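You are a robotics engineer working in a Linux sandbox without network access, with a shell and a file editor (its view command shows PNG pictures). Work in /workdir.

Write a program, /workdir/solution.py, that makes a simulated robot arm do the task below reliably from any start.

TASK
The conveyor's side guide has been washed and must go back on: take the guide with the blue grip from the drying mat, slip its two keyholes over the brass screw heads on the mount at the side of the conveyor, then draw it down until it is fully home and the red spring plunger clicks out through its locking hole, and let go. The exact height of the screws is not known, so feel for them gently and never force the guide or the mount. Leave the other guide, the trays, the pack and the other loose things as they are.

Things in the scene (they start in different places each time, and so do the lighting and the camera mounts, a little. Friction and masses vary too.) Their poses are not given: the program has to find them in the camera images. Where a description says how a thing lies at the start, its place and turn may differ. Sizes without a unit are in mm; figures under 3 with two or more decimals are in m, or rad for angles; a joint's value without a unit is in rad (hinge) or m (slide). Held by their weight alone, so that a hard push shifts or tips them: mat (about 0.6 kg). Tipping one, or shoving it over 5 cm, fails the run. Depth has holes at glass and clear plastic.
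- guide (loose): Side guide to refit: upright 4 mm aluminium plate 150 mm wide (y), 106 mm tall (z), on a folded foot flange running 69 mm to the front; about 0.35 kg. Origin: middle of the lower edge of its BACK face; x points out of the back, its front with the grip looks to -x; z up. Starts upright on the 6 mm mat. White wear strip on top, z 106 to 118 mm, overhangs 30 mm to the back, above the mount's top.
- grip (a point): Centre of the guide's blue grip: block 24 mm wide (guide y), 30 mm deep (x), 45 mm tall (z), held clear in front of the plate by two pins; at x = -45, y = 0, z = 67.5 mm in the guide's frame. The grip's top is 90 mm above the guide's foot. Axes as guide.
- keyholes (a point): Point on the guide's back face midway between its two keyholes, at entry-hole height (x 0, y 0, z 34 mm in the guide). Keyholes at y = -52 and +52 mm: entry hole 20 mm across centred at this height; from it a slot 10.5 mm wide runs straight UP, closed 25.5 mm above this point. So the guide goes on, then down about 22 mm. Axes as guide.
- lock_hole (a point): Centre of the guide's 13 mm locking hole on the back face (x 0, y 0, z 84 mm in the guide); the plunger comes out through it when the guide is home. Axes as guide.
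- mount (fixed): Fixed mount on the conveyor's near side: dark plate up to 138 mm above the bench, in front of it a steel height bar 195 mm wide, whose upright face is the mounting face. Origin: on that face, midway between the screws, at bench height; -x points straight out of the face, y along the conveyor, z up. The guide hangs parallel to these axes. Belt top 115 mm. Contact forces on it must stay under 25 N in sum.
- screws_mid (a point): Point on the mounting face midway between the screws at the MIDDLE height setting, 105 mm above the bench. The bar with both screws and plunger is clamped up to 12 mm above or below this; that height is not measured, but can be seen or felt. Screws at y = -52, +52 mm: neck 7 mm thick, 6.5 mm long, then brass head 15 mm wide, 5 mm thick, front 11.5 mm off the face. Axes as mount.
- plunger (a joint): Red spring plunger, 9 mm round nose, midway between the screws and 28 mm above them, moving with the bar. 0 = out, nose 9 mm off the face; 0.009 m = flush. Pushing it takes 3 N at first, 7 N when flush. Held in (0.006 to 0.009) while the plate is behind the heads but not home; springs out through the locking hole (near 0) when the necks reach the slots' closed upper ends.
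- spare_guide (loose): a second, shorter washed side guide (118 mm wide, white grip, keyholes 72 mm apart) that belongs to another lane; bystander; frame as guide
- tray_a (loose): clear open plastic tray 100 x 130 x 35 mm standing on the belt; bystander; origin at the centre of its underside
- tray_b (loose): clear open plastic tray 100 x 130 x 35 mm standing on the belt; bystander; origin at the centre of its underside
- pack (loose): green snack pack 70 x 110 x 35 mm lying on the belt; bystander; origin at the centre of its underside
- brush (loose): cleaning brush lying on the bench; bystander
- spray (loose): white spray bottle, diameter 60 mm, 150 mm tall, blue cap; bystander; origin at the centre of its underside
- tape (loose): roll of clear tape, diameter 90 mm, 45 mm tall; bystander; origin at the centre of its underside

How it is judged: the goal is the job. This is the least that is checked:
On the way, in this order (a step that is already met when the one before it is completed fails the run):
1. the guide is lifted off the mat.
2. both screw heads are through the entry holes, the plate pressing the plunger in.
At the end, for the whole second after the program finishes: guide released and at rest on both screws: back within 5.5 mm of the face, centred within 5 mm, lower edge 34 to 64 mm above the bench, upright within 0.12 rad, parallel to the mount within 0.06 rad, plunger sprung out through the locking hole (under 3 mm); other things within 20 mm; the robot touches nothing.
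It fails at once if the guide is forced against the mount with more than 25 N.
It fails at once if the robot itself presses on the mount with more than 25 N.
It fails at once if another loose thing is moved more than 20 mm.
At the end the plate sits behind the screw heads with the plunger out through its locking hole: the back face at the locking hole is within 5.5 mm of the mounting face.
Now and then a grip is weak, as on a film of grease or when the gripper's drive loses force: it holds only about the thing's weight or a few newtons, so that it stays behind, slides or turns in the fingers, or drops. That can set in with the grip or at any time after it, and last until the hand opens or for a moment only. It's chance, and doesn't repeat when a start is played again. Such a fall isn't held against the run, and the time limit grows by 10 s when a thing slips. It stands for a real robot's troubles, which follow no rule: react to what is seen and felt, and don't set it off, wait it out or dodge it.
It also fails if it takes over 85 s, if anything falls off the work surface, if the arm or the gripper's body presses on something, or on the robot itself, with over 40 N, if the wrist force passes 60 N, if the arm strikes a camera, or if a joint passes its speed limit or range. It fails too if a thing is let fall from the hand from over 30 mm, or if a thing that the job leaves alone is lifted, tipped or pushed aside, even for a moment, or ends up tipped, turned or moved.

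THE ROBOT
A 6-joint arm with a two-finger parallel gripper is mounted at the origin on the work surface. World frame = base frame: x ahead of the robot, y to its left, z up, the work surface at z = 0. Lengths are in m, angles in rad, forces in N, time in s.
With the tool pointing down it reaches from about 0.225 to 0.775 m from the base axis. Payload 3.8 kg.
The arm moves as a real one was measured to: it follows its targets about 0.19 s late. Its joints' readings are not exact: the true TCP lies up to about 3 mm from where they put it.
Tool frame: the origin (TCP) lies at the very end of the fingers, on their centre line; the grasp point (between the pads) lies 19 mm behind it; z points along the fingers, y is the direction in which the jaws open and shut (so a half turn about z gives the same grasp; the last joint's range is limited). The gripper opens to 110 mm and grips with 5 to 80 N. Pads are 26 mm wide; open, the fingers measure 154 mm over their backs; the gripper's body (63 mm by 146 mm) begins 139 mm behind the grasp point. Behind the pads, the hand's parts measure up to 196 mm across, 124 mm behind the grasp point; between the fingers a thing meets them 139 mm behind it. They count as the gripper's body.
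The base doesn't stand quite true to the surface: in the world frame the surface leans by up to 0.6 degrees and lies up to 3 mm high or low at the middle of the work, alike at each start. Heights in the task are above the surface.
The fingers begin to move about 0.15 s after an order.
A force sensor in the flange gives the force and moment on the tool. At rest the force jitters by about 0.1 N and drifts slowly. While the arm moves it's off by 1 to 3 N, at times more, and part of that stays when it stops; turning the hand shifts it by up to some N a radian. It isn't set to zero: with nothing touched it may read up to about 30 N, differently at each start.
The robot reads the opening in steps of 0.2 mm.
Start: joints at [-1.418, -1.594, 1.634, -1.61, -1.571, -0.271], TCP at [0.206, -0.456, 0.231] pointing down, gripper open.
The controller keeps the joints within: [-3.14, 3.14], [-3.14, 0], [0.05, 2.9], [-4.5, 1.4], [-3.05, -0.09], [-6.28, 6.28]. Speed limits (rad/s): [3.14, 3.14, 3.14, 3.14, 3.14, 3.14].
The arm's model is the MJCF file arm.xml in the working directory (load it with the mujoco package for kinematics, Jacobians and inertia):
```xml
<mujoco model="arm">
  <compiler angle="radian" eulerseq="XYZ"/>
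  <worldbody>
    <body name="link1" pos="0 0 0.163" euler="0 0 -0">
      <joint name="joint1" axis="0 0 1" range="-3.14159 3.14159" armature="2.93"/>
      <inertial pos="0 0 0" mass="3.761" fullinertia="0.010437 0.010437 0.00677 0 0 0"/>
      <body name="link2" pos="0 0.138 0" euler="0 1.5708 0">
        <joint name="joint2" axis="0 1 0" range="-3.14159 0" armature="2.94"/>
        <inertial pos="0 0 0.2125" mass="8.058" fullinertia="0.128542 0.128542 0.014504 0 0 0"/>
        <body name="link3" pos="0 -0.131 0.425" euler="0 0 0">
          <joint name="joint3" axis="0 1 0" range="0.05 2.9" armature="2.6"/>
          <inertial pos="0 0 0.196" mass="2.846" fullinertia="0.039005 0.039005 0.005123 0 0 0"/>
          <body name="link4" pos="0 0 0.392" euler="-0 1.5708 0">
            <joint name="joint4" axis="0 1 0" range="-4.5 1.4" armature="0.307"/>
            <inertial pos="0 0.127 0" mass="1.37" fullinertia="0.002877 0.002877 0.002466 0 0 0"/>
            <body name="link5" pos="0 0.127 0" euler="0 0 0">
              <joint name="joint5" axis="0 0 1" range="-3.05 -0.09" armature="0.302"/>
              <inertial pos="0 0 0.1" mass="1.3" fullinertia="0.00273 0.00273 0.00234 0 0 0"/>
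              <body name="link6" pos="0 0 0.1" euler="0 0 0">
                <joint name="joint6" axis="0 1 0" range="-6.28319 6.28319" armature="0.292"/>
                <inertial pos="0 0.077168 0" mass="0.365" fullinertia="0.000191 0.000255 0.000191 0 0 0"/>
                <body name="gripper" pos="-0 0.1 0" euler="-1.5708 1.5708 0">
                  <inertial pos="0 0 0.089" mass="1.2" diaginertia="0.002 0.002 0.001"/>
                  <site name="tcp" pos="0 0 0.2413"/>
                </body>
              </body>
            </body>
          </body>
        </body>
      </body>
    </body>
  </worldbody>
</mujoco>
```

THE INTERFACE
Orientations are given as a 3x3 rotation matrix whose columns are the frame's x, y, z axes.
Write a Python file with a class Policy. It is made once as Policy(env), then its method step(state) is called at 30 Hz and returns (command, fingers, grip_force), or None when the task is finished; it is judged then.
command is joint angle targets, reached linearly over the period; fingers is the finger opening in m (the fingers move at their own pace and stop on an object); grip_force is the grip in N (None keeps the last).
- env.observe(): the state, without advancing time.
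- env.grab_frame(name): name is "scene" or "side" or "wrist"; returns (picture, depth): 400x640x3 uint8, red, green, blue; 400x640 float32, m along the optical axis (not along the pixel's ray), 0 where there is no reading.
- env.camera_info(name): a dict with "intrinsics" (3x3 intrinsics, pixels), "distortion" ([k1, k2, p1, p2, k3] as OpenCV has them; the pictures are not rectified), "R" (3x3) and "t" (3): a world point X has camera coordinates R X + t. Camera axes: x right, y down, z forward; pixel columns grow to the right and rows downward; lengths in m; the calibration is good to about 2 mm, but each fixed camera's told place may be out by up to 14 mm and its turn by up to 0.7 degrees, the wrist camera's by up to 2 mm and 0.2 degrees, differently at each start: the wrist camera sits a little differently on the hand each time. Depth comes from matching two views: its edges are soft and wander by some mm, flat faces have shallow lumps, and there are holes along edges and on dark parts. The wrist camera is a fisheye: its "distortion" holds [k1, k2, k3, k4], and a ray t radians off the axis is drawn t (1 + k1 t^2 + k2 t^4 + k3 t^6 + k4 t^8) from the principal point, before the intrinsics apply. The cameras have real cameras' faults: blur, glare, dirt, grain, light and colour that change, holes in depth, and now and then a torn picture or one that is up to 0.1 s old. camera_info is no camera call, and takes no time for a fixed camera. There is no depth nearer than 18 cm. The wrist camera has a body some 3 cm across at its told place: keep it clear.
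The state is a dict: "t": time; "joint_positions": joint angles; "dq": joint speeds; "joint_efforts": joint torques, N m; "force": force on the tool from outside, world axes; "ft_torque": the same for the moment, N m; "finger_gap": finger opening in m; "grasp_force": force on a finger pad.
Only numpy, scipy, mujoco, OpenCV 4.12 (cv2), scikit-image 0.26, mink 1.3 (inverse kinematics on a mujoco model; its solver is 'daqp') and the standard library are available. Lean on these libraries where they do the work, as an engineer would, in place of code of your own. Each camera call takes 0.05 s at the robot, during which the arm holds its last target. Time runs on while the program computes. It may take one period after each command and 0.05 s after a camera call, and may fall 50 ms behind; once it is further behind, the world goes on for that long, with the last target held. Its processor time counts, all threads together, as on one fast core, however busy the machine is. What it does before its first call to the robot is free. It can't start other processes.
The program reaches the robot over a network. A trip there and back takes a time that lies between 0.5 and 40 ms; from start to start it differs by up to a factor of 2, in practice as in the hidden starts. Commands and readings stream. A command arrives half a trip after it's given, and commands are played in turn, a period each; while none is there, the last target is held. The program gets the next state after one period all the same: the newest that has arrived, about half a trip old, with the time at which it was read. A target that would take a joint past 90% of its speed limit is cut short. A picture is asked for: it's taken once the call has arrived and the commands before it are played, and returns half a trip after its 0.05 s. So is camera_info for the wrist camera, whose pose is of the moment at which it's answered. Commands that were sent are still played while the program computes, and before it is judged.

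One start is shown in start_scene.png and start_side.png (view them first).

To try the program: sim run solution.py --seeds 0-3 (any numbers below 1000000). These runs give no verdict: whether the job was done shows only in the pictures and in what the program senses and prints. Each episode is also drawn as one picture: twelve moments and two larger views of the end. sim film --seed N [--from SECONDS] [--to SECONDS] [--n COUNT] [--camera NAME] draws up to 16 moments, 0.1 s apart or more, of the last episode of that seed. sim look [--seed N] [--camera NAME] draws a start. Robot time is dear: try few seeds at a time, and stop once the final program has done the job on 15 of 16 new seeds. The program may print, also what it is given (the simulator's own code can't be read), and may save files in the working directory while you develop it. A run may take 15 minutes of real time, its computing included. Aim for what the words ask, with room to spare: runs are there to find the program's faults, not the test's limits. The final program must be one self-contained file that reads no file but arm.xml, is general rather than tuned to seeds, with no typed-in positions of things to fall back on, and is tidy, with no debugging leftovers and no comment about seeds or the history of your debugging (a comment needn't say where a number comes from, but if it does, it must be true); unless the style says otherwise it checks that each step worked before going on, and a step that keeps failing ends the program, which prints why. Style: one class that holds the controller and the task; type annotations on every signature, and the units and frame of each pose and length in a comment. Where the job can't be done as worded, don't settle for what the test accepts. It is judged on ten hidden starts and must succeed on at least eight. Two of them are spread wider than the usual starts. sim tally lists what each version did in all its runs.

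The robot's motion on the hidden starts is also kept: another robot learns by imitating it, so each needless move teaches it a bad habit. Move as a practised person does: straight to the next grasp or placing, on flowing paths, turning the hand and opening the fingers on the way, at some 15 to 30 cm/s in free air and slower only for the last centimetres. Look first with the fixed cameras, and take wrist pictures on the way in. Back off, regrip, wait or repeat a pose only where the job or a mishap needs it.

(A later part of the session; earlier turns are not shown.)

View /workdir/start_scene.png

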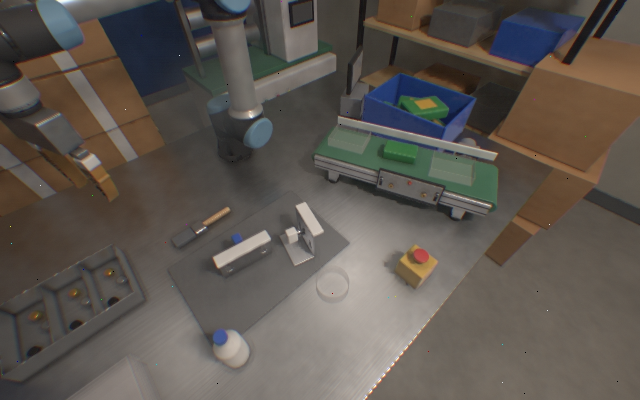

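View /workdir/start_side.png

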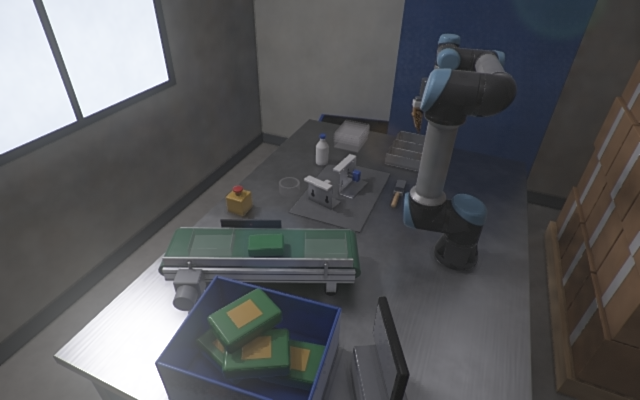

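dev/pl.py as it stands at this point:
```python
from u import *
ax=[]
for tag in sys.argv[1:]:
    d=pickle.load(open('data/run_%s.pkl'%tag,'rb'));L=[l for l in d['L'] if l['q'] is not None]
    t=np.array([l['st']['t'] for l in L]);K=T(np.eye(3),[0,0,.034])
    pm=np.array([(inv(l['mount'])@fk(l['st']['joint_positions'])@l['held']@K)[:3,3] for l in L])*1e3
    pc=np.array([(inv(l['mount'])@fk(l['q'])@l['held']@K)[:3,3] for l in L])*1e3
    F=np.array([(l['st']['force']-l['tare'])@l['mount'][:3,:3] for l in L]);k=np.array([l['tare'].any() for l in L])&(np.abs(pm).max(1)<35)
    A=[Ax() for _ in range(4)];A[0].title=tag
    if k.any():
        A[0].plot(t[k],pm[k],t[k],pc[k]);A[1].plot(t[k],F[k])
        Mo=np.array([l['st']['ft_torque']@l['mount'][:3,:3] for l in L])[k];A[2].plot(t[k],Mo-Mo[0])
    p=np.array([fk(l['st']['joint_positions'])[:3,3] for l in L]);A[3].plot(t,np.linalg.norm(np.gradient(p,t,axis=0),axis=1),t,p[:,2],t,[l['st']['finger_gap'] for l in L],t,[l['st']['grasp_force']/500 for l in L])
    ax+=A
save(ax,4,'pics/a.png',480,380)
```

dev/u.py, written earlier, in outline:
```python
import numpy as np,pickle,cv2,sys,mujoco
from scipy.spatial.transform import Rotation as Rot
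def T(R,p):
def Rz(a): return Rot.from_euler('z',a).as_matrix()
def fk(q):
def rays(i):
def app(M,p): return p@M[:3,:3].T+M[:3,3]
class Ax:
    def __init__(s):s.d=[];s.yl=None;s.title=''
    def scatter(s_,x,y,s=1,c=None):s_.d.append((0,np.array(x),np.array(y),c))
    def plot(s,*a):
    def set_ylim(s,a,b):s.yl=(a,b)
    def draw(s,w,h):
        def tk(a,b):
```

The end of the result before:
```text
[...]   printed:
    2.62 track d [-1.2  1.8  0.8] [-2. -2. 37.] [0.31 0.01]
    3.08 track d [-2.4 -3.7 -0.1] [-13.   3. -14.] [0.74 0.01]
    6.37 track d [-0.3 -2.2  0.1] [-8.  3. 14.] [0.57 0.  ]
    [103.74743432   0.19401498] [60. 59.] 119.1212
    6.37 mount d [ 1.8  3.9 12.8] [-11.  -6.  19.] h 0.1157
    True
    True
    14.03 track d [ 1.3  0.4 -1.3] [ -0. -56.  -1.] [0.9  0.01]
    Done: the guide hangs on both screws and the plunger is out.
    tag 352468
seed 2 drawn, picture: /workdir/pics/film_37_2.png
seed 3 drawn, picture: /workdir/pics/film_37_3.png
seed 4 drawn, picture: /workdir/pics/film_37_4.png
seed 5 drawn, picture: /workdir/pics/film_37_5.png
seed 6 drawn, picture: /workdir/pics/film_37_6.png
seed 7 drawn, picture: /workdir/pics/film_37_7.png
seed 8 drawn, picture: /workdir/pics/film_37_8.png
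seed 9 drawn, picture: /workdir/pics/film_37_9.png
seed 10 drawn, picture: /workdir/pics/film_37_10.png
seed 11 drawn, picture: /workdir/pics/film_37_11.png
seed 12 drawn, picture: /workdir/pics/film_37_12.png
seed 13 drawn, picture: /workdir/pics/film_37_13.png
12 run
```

```bash
cd /workdir; python dev/pl.py 358666 390034 340118 352468; cat > dev/t2.py <<'E'
from u import *
sys.path.insert(0,'.');import glob,time,solution as S
class Env:
    def __init__(s,d):s.d=d
    def observe(s):return s.d['L'][0]['st']
    def camera_info(s,n):return s.d['lenses'][n]
def load(f):
    d=pickle.load(open(f,'rb'));return d,S.Policy(Env(d))
if __name__=='__main__':
  for f in sorted(glob.glob('data/run*')):
    d,P=load(f);W=[v for v in d['V'] if v.name=='wrist'];sts=sorted([l['st'] for l in d['L']]+[v.state for v in W],key=lambda s:s['t'])
    t=np.array([s['t'] for s in sts]);q=np.array([s['joint_positions'] for s in sts]);ref=P._fit_bench(W[3]);o=[]
    for v in W[1:3]:
        e=[];ages=np.arange(0,.2,.01)
        for a in ages:
            v.camera=fk([np.interp(v.t-a,t,c) for c in q.T])@P.eye;b=P._fit_bench(v);pt=np.array([.5,-.2,0]);e.append(app(inv(b),app(ref,pt))[2])
        e=np.array(e);o.append((ages[np.abs(e).argmin()].round(2),(e[6]*1e3).round(1),(v.t-t[t<v.t][-1]).round(3)))
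    print(f,np.array(o).ravel(),P._turn_of(ref),ref[2,3].round(4))
  ax=[]
  for tag in (358666,390034,340118,352468):
    d,P=load('data/run_%d.pkl'%tag);L=[l['st'] for l in d['L'] if 3<l['st']['t']<8];t=[s['t'] for s in L];R=[fk(s['joint_positions'])[:3,:3] for s in L]
    A=[Ax() for _ in range(4)];F=np.array([s['force']@r for s,r in zip(L,R)]);M=np.array([s['ft_torque']@r for s,r in zip(L,R)])
    A[0].plot(t,F-F[12]);A[1].plot(t,M-M[12]);A[2].plot(t,[s['grasp_force'] for s in L]);A[3].plot(t,[s['finger_gap']*1e3 for s in L]);A[3].set_ylim(20,25);ax+=A
  save(ax,4,'pics/b.png',480,340)
E
python dev/t2.py
```

View /workdir/pics/a.png

View /workdir/pics/b.png

View /workdir/pics/film_37_9.png

```text
data/run_336784.pkl [ 0.08   0.2    0.092  0.05  -1.3    0.092] [ 0.0049 -0.0151  0.    ] -0.0121
data/run_340118.pkl [ 0.    -2.9    0.083  0.04  -3.8    0.092] [ 0.007  -0.0127  0.    ] -0.0102
data/run_352468.pkl [ 0.    -1.9    0.1    0.05  -2.9    0.092] [ 0.0082 -0.0129  0.    ] -0.0111
data/run_355524.pkl [ 0.    -2.     0.075  0.05  -2.9    0.075] [ 0.0047 -0.0107  0.    ] -0.0099
data/run_358666.pkl [ 0.01  -1.1    0.083  0.04  -3.2    0.075] [ 0.0049 -0.0131  0.    ] -0.0134
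data/run_360547.pkl [ 0.19  -2.7    0.075  0.03  -6.7    0.083] [ 0.0059 -0.0132  0.    ] -0.0109
data/run_361330.pkl [ 0.    -1.7    0.092  0.04  -3.5    0.092] [ 0.0054 -0.0109  0.    ] -0.0085
data/run_365511.pkl [ 0.    -1.3    0.083  0.05  -2.4    0.083] [ 0.0044 -0.0107  0.    ] -0.0084
data/run_376509.pkl [0.19  1.5   0.267 0.12  1.4   0.083] [-0.0044 -0.0052  0.    ] -0.0072
data/run_379168.pkl [ 0.03  -1.5    0.075  0.05  -1.5    0.083] [ 0.0043 -0.0145  0.    ] -0.0116
data/run_381568.pkl [ 0.    -6.1    0.092  0.04  -4.3    0.092] [ 0.0049 -0.0123  0.    ] -0.0094
data/run_385713.pkl [ 0.    -2.4    0.092  0.04  -3.6    0.092] [ 0.0067 -0.0118  0.    ] -0.0128
data/run_390034.pkl [ 0.    -3.2    0.083  0.04  -4.6    0.083] [ 0.0087 -0.0118  0.    ] -0.0096
data/run_409667.pkl [ 0.17  -1.6    0.092  0.04  -3.2    0.092] [ 0.0054 -0.012   0.    ] -0.0124
```

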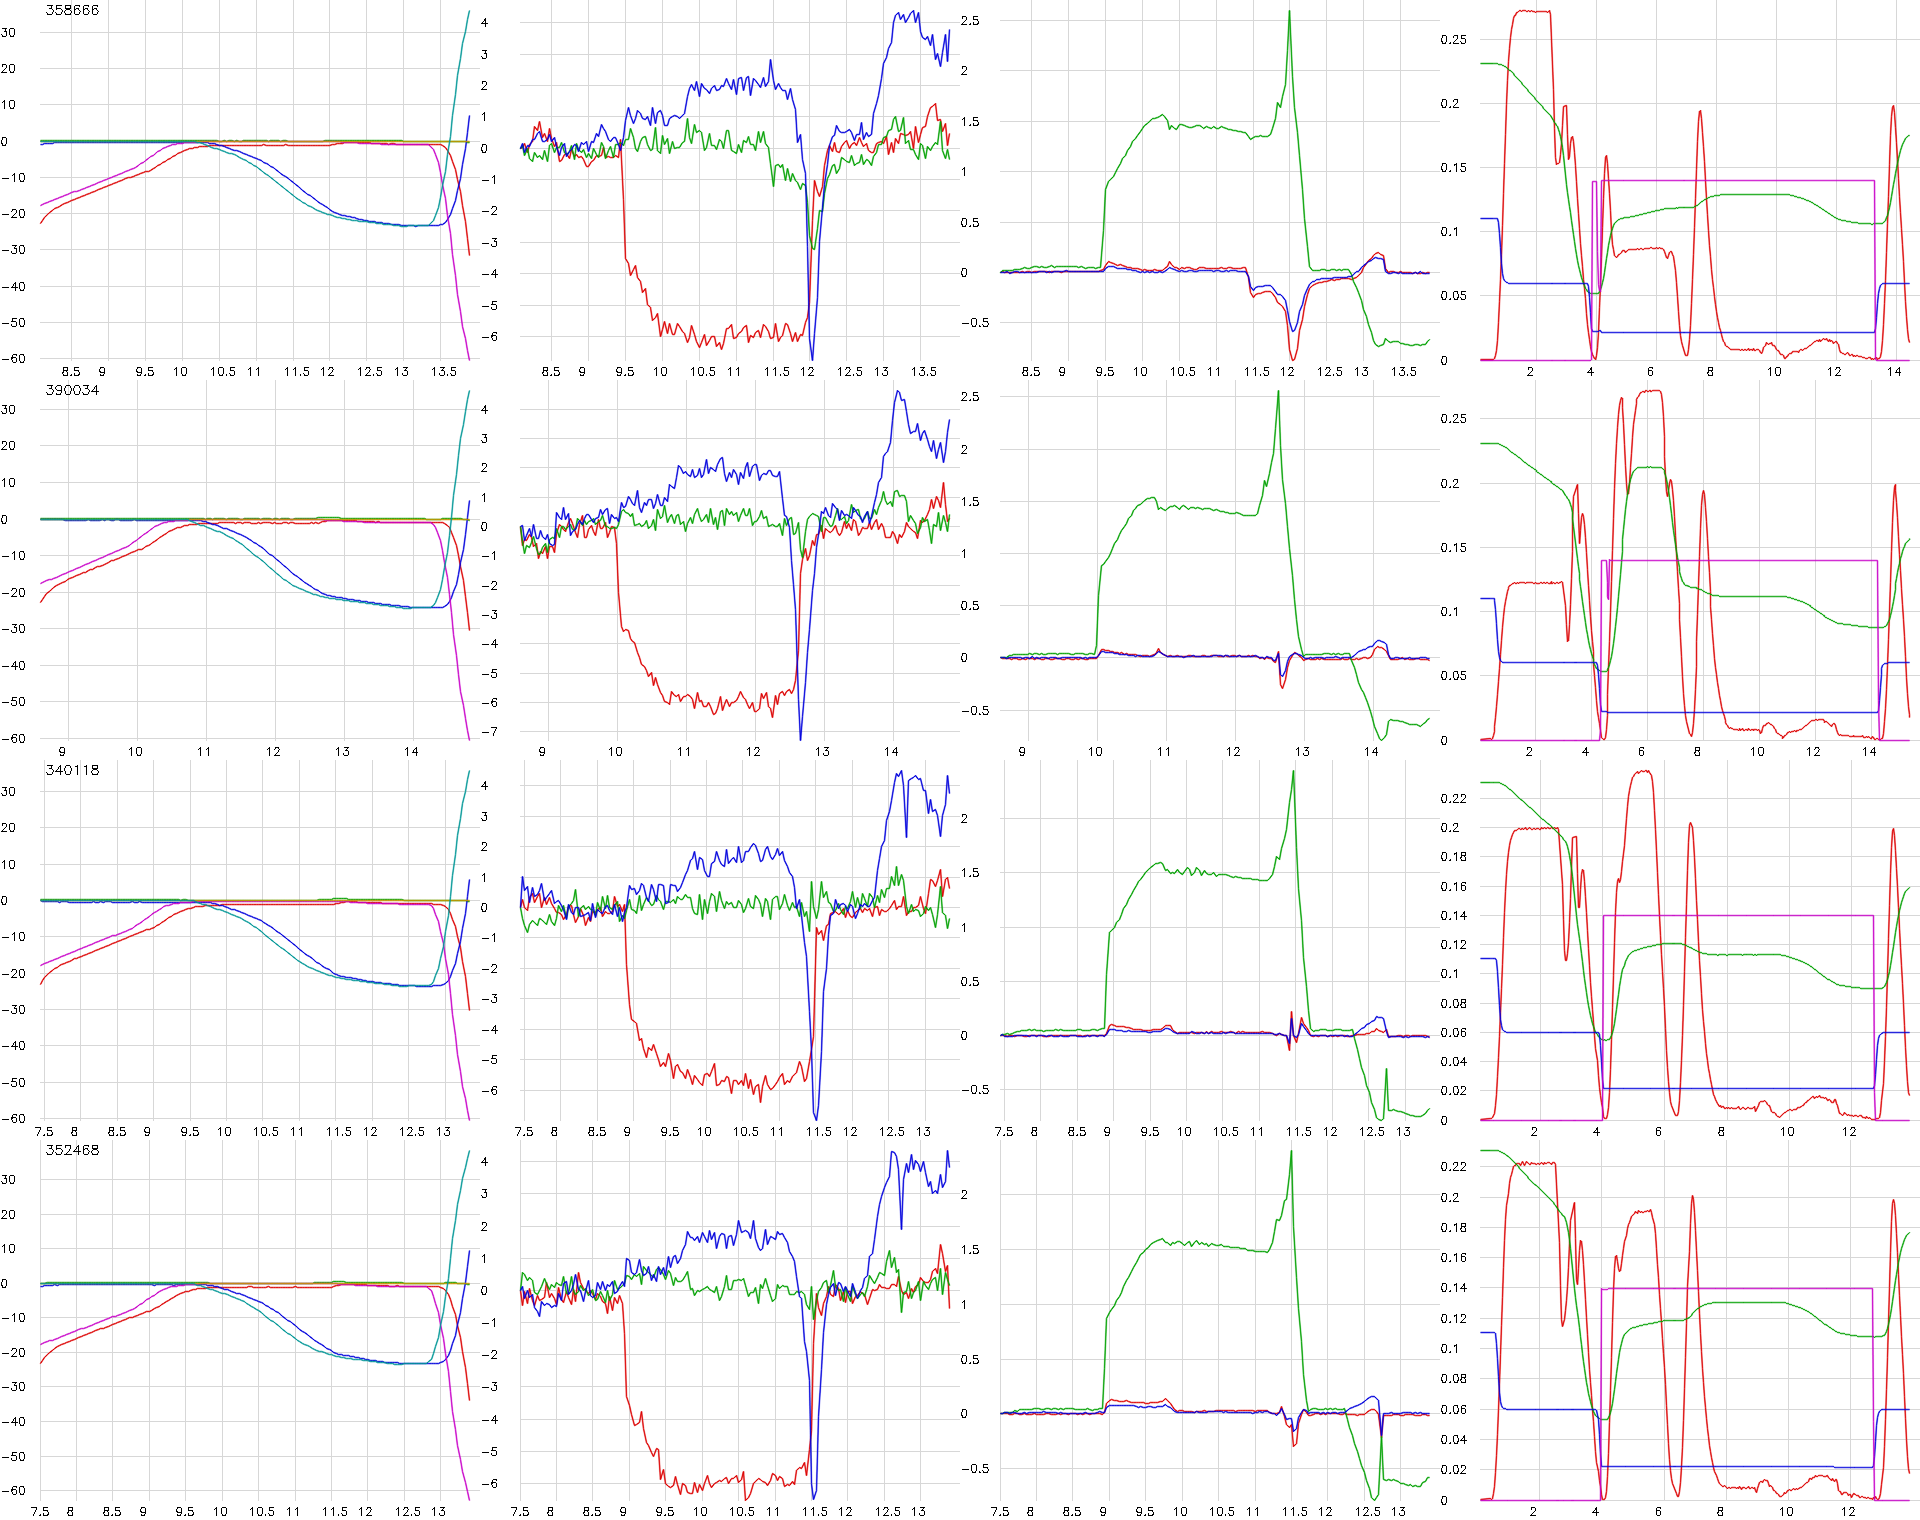

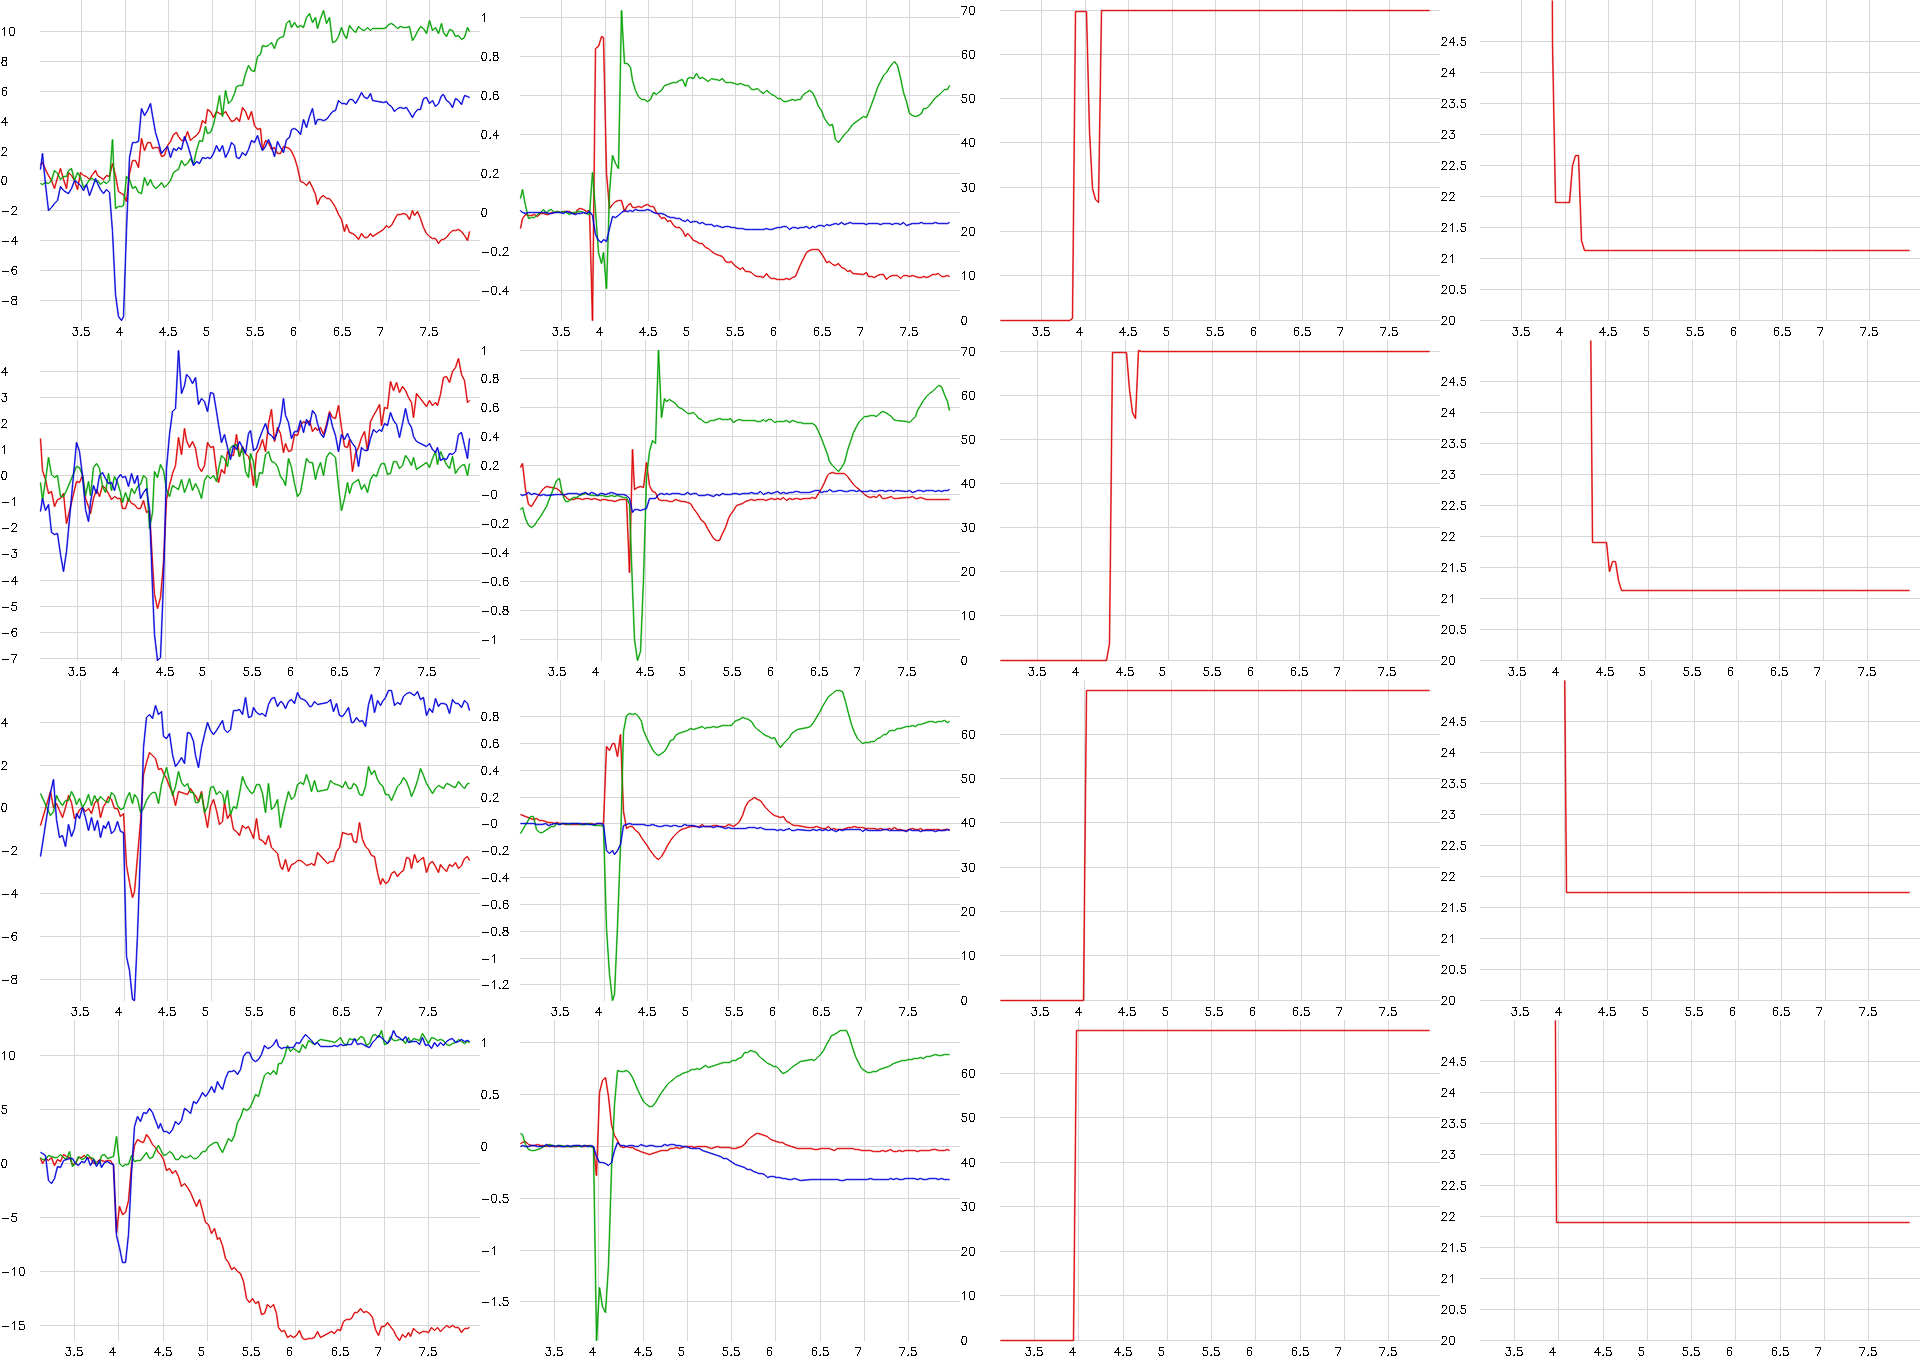

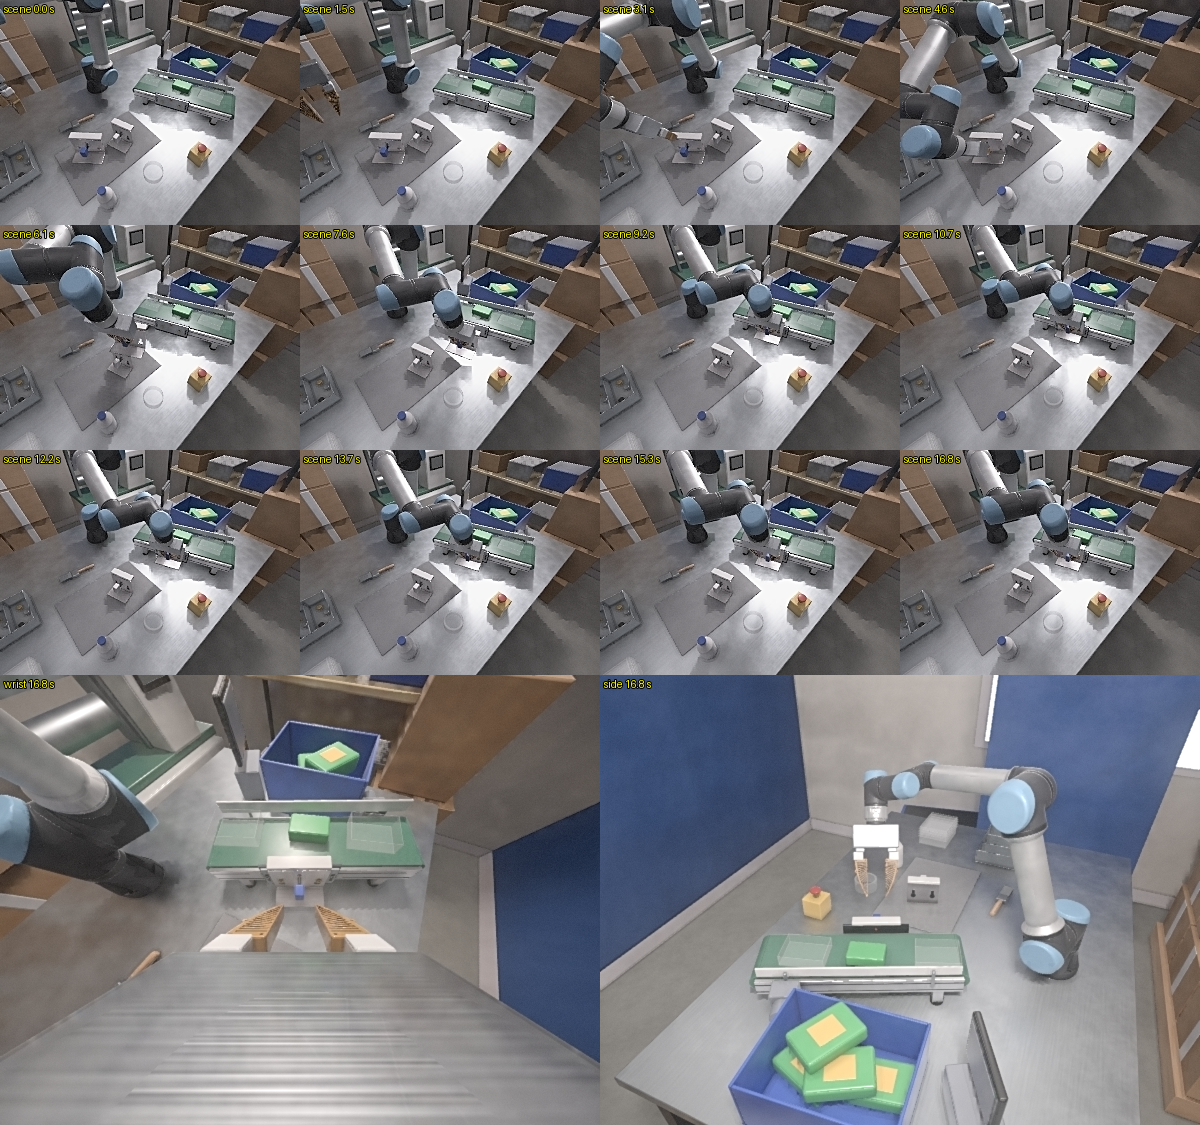

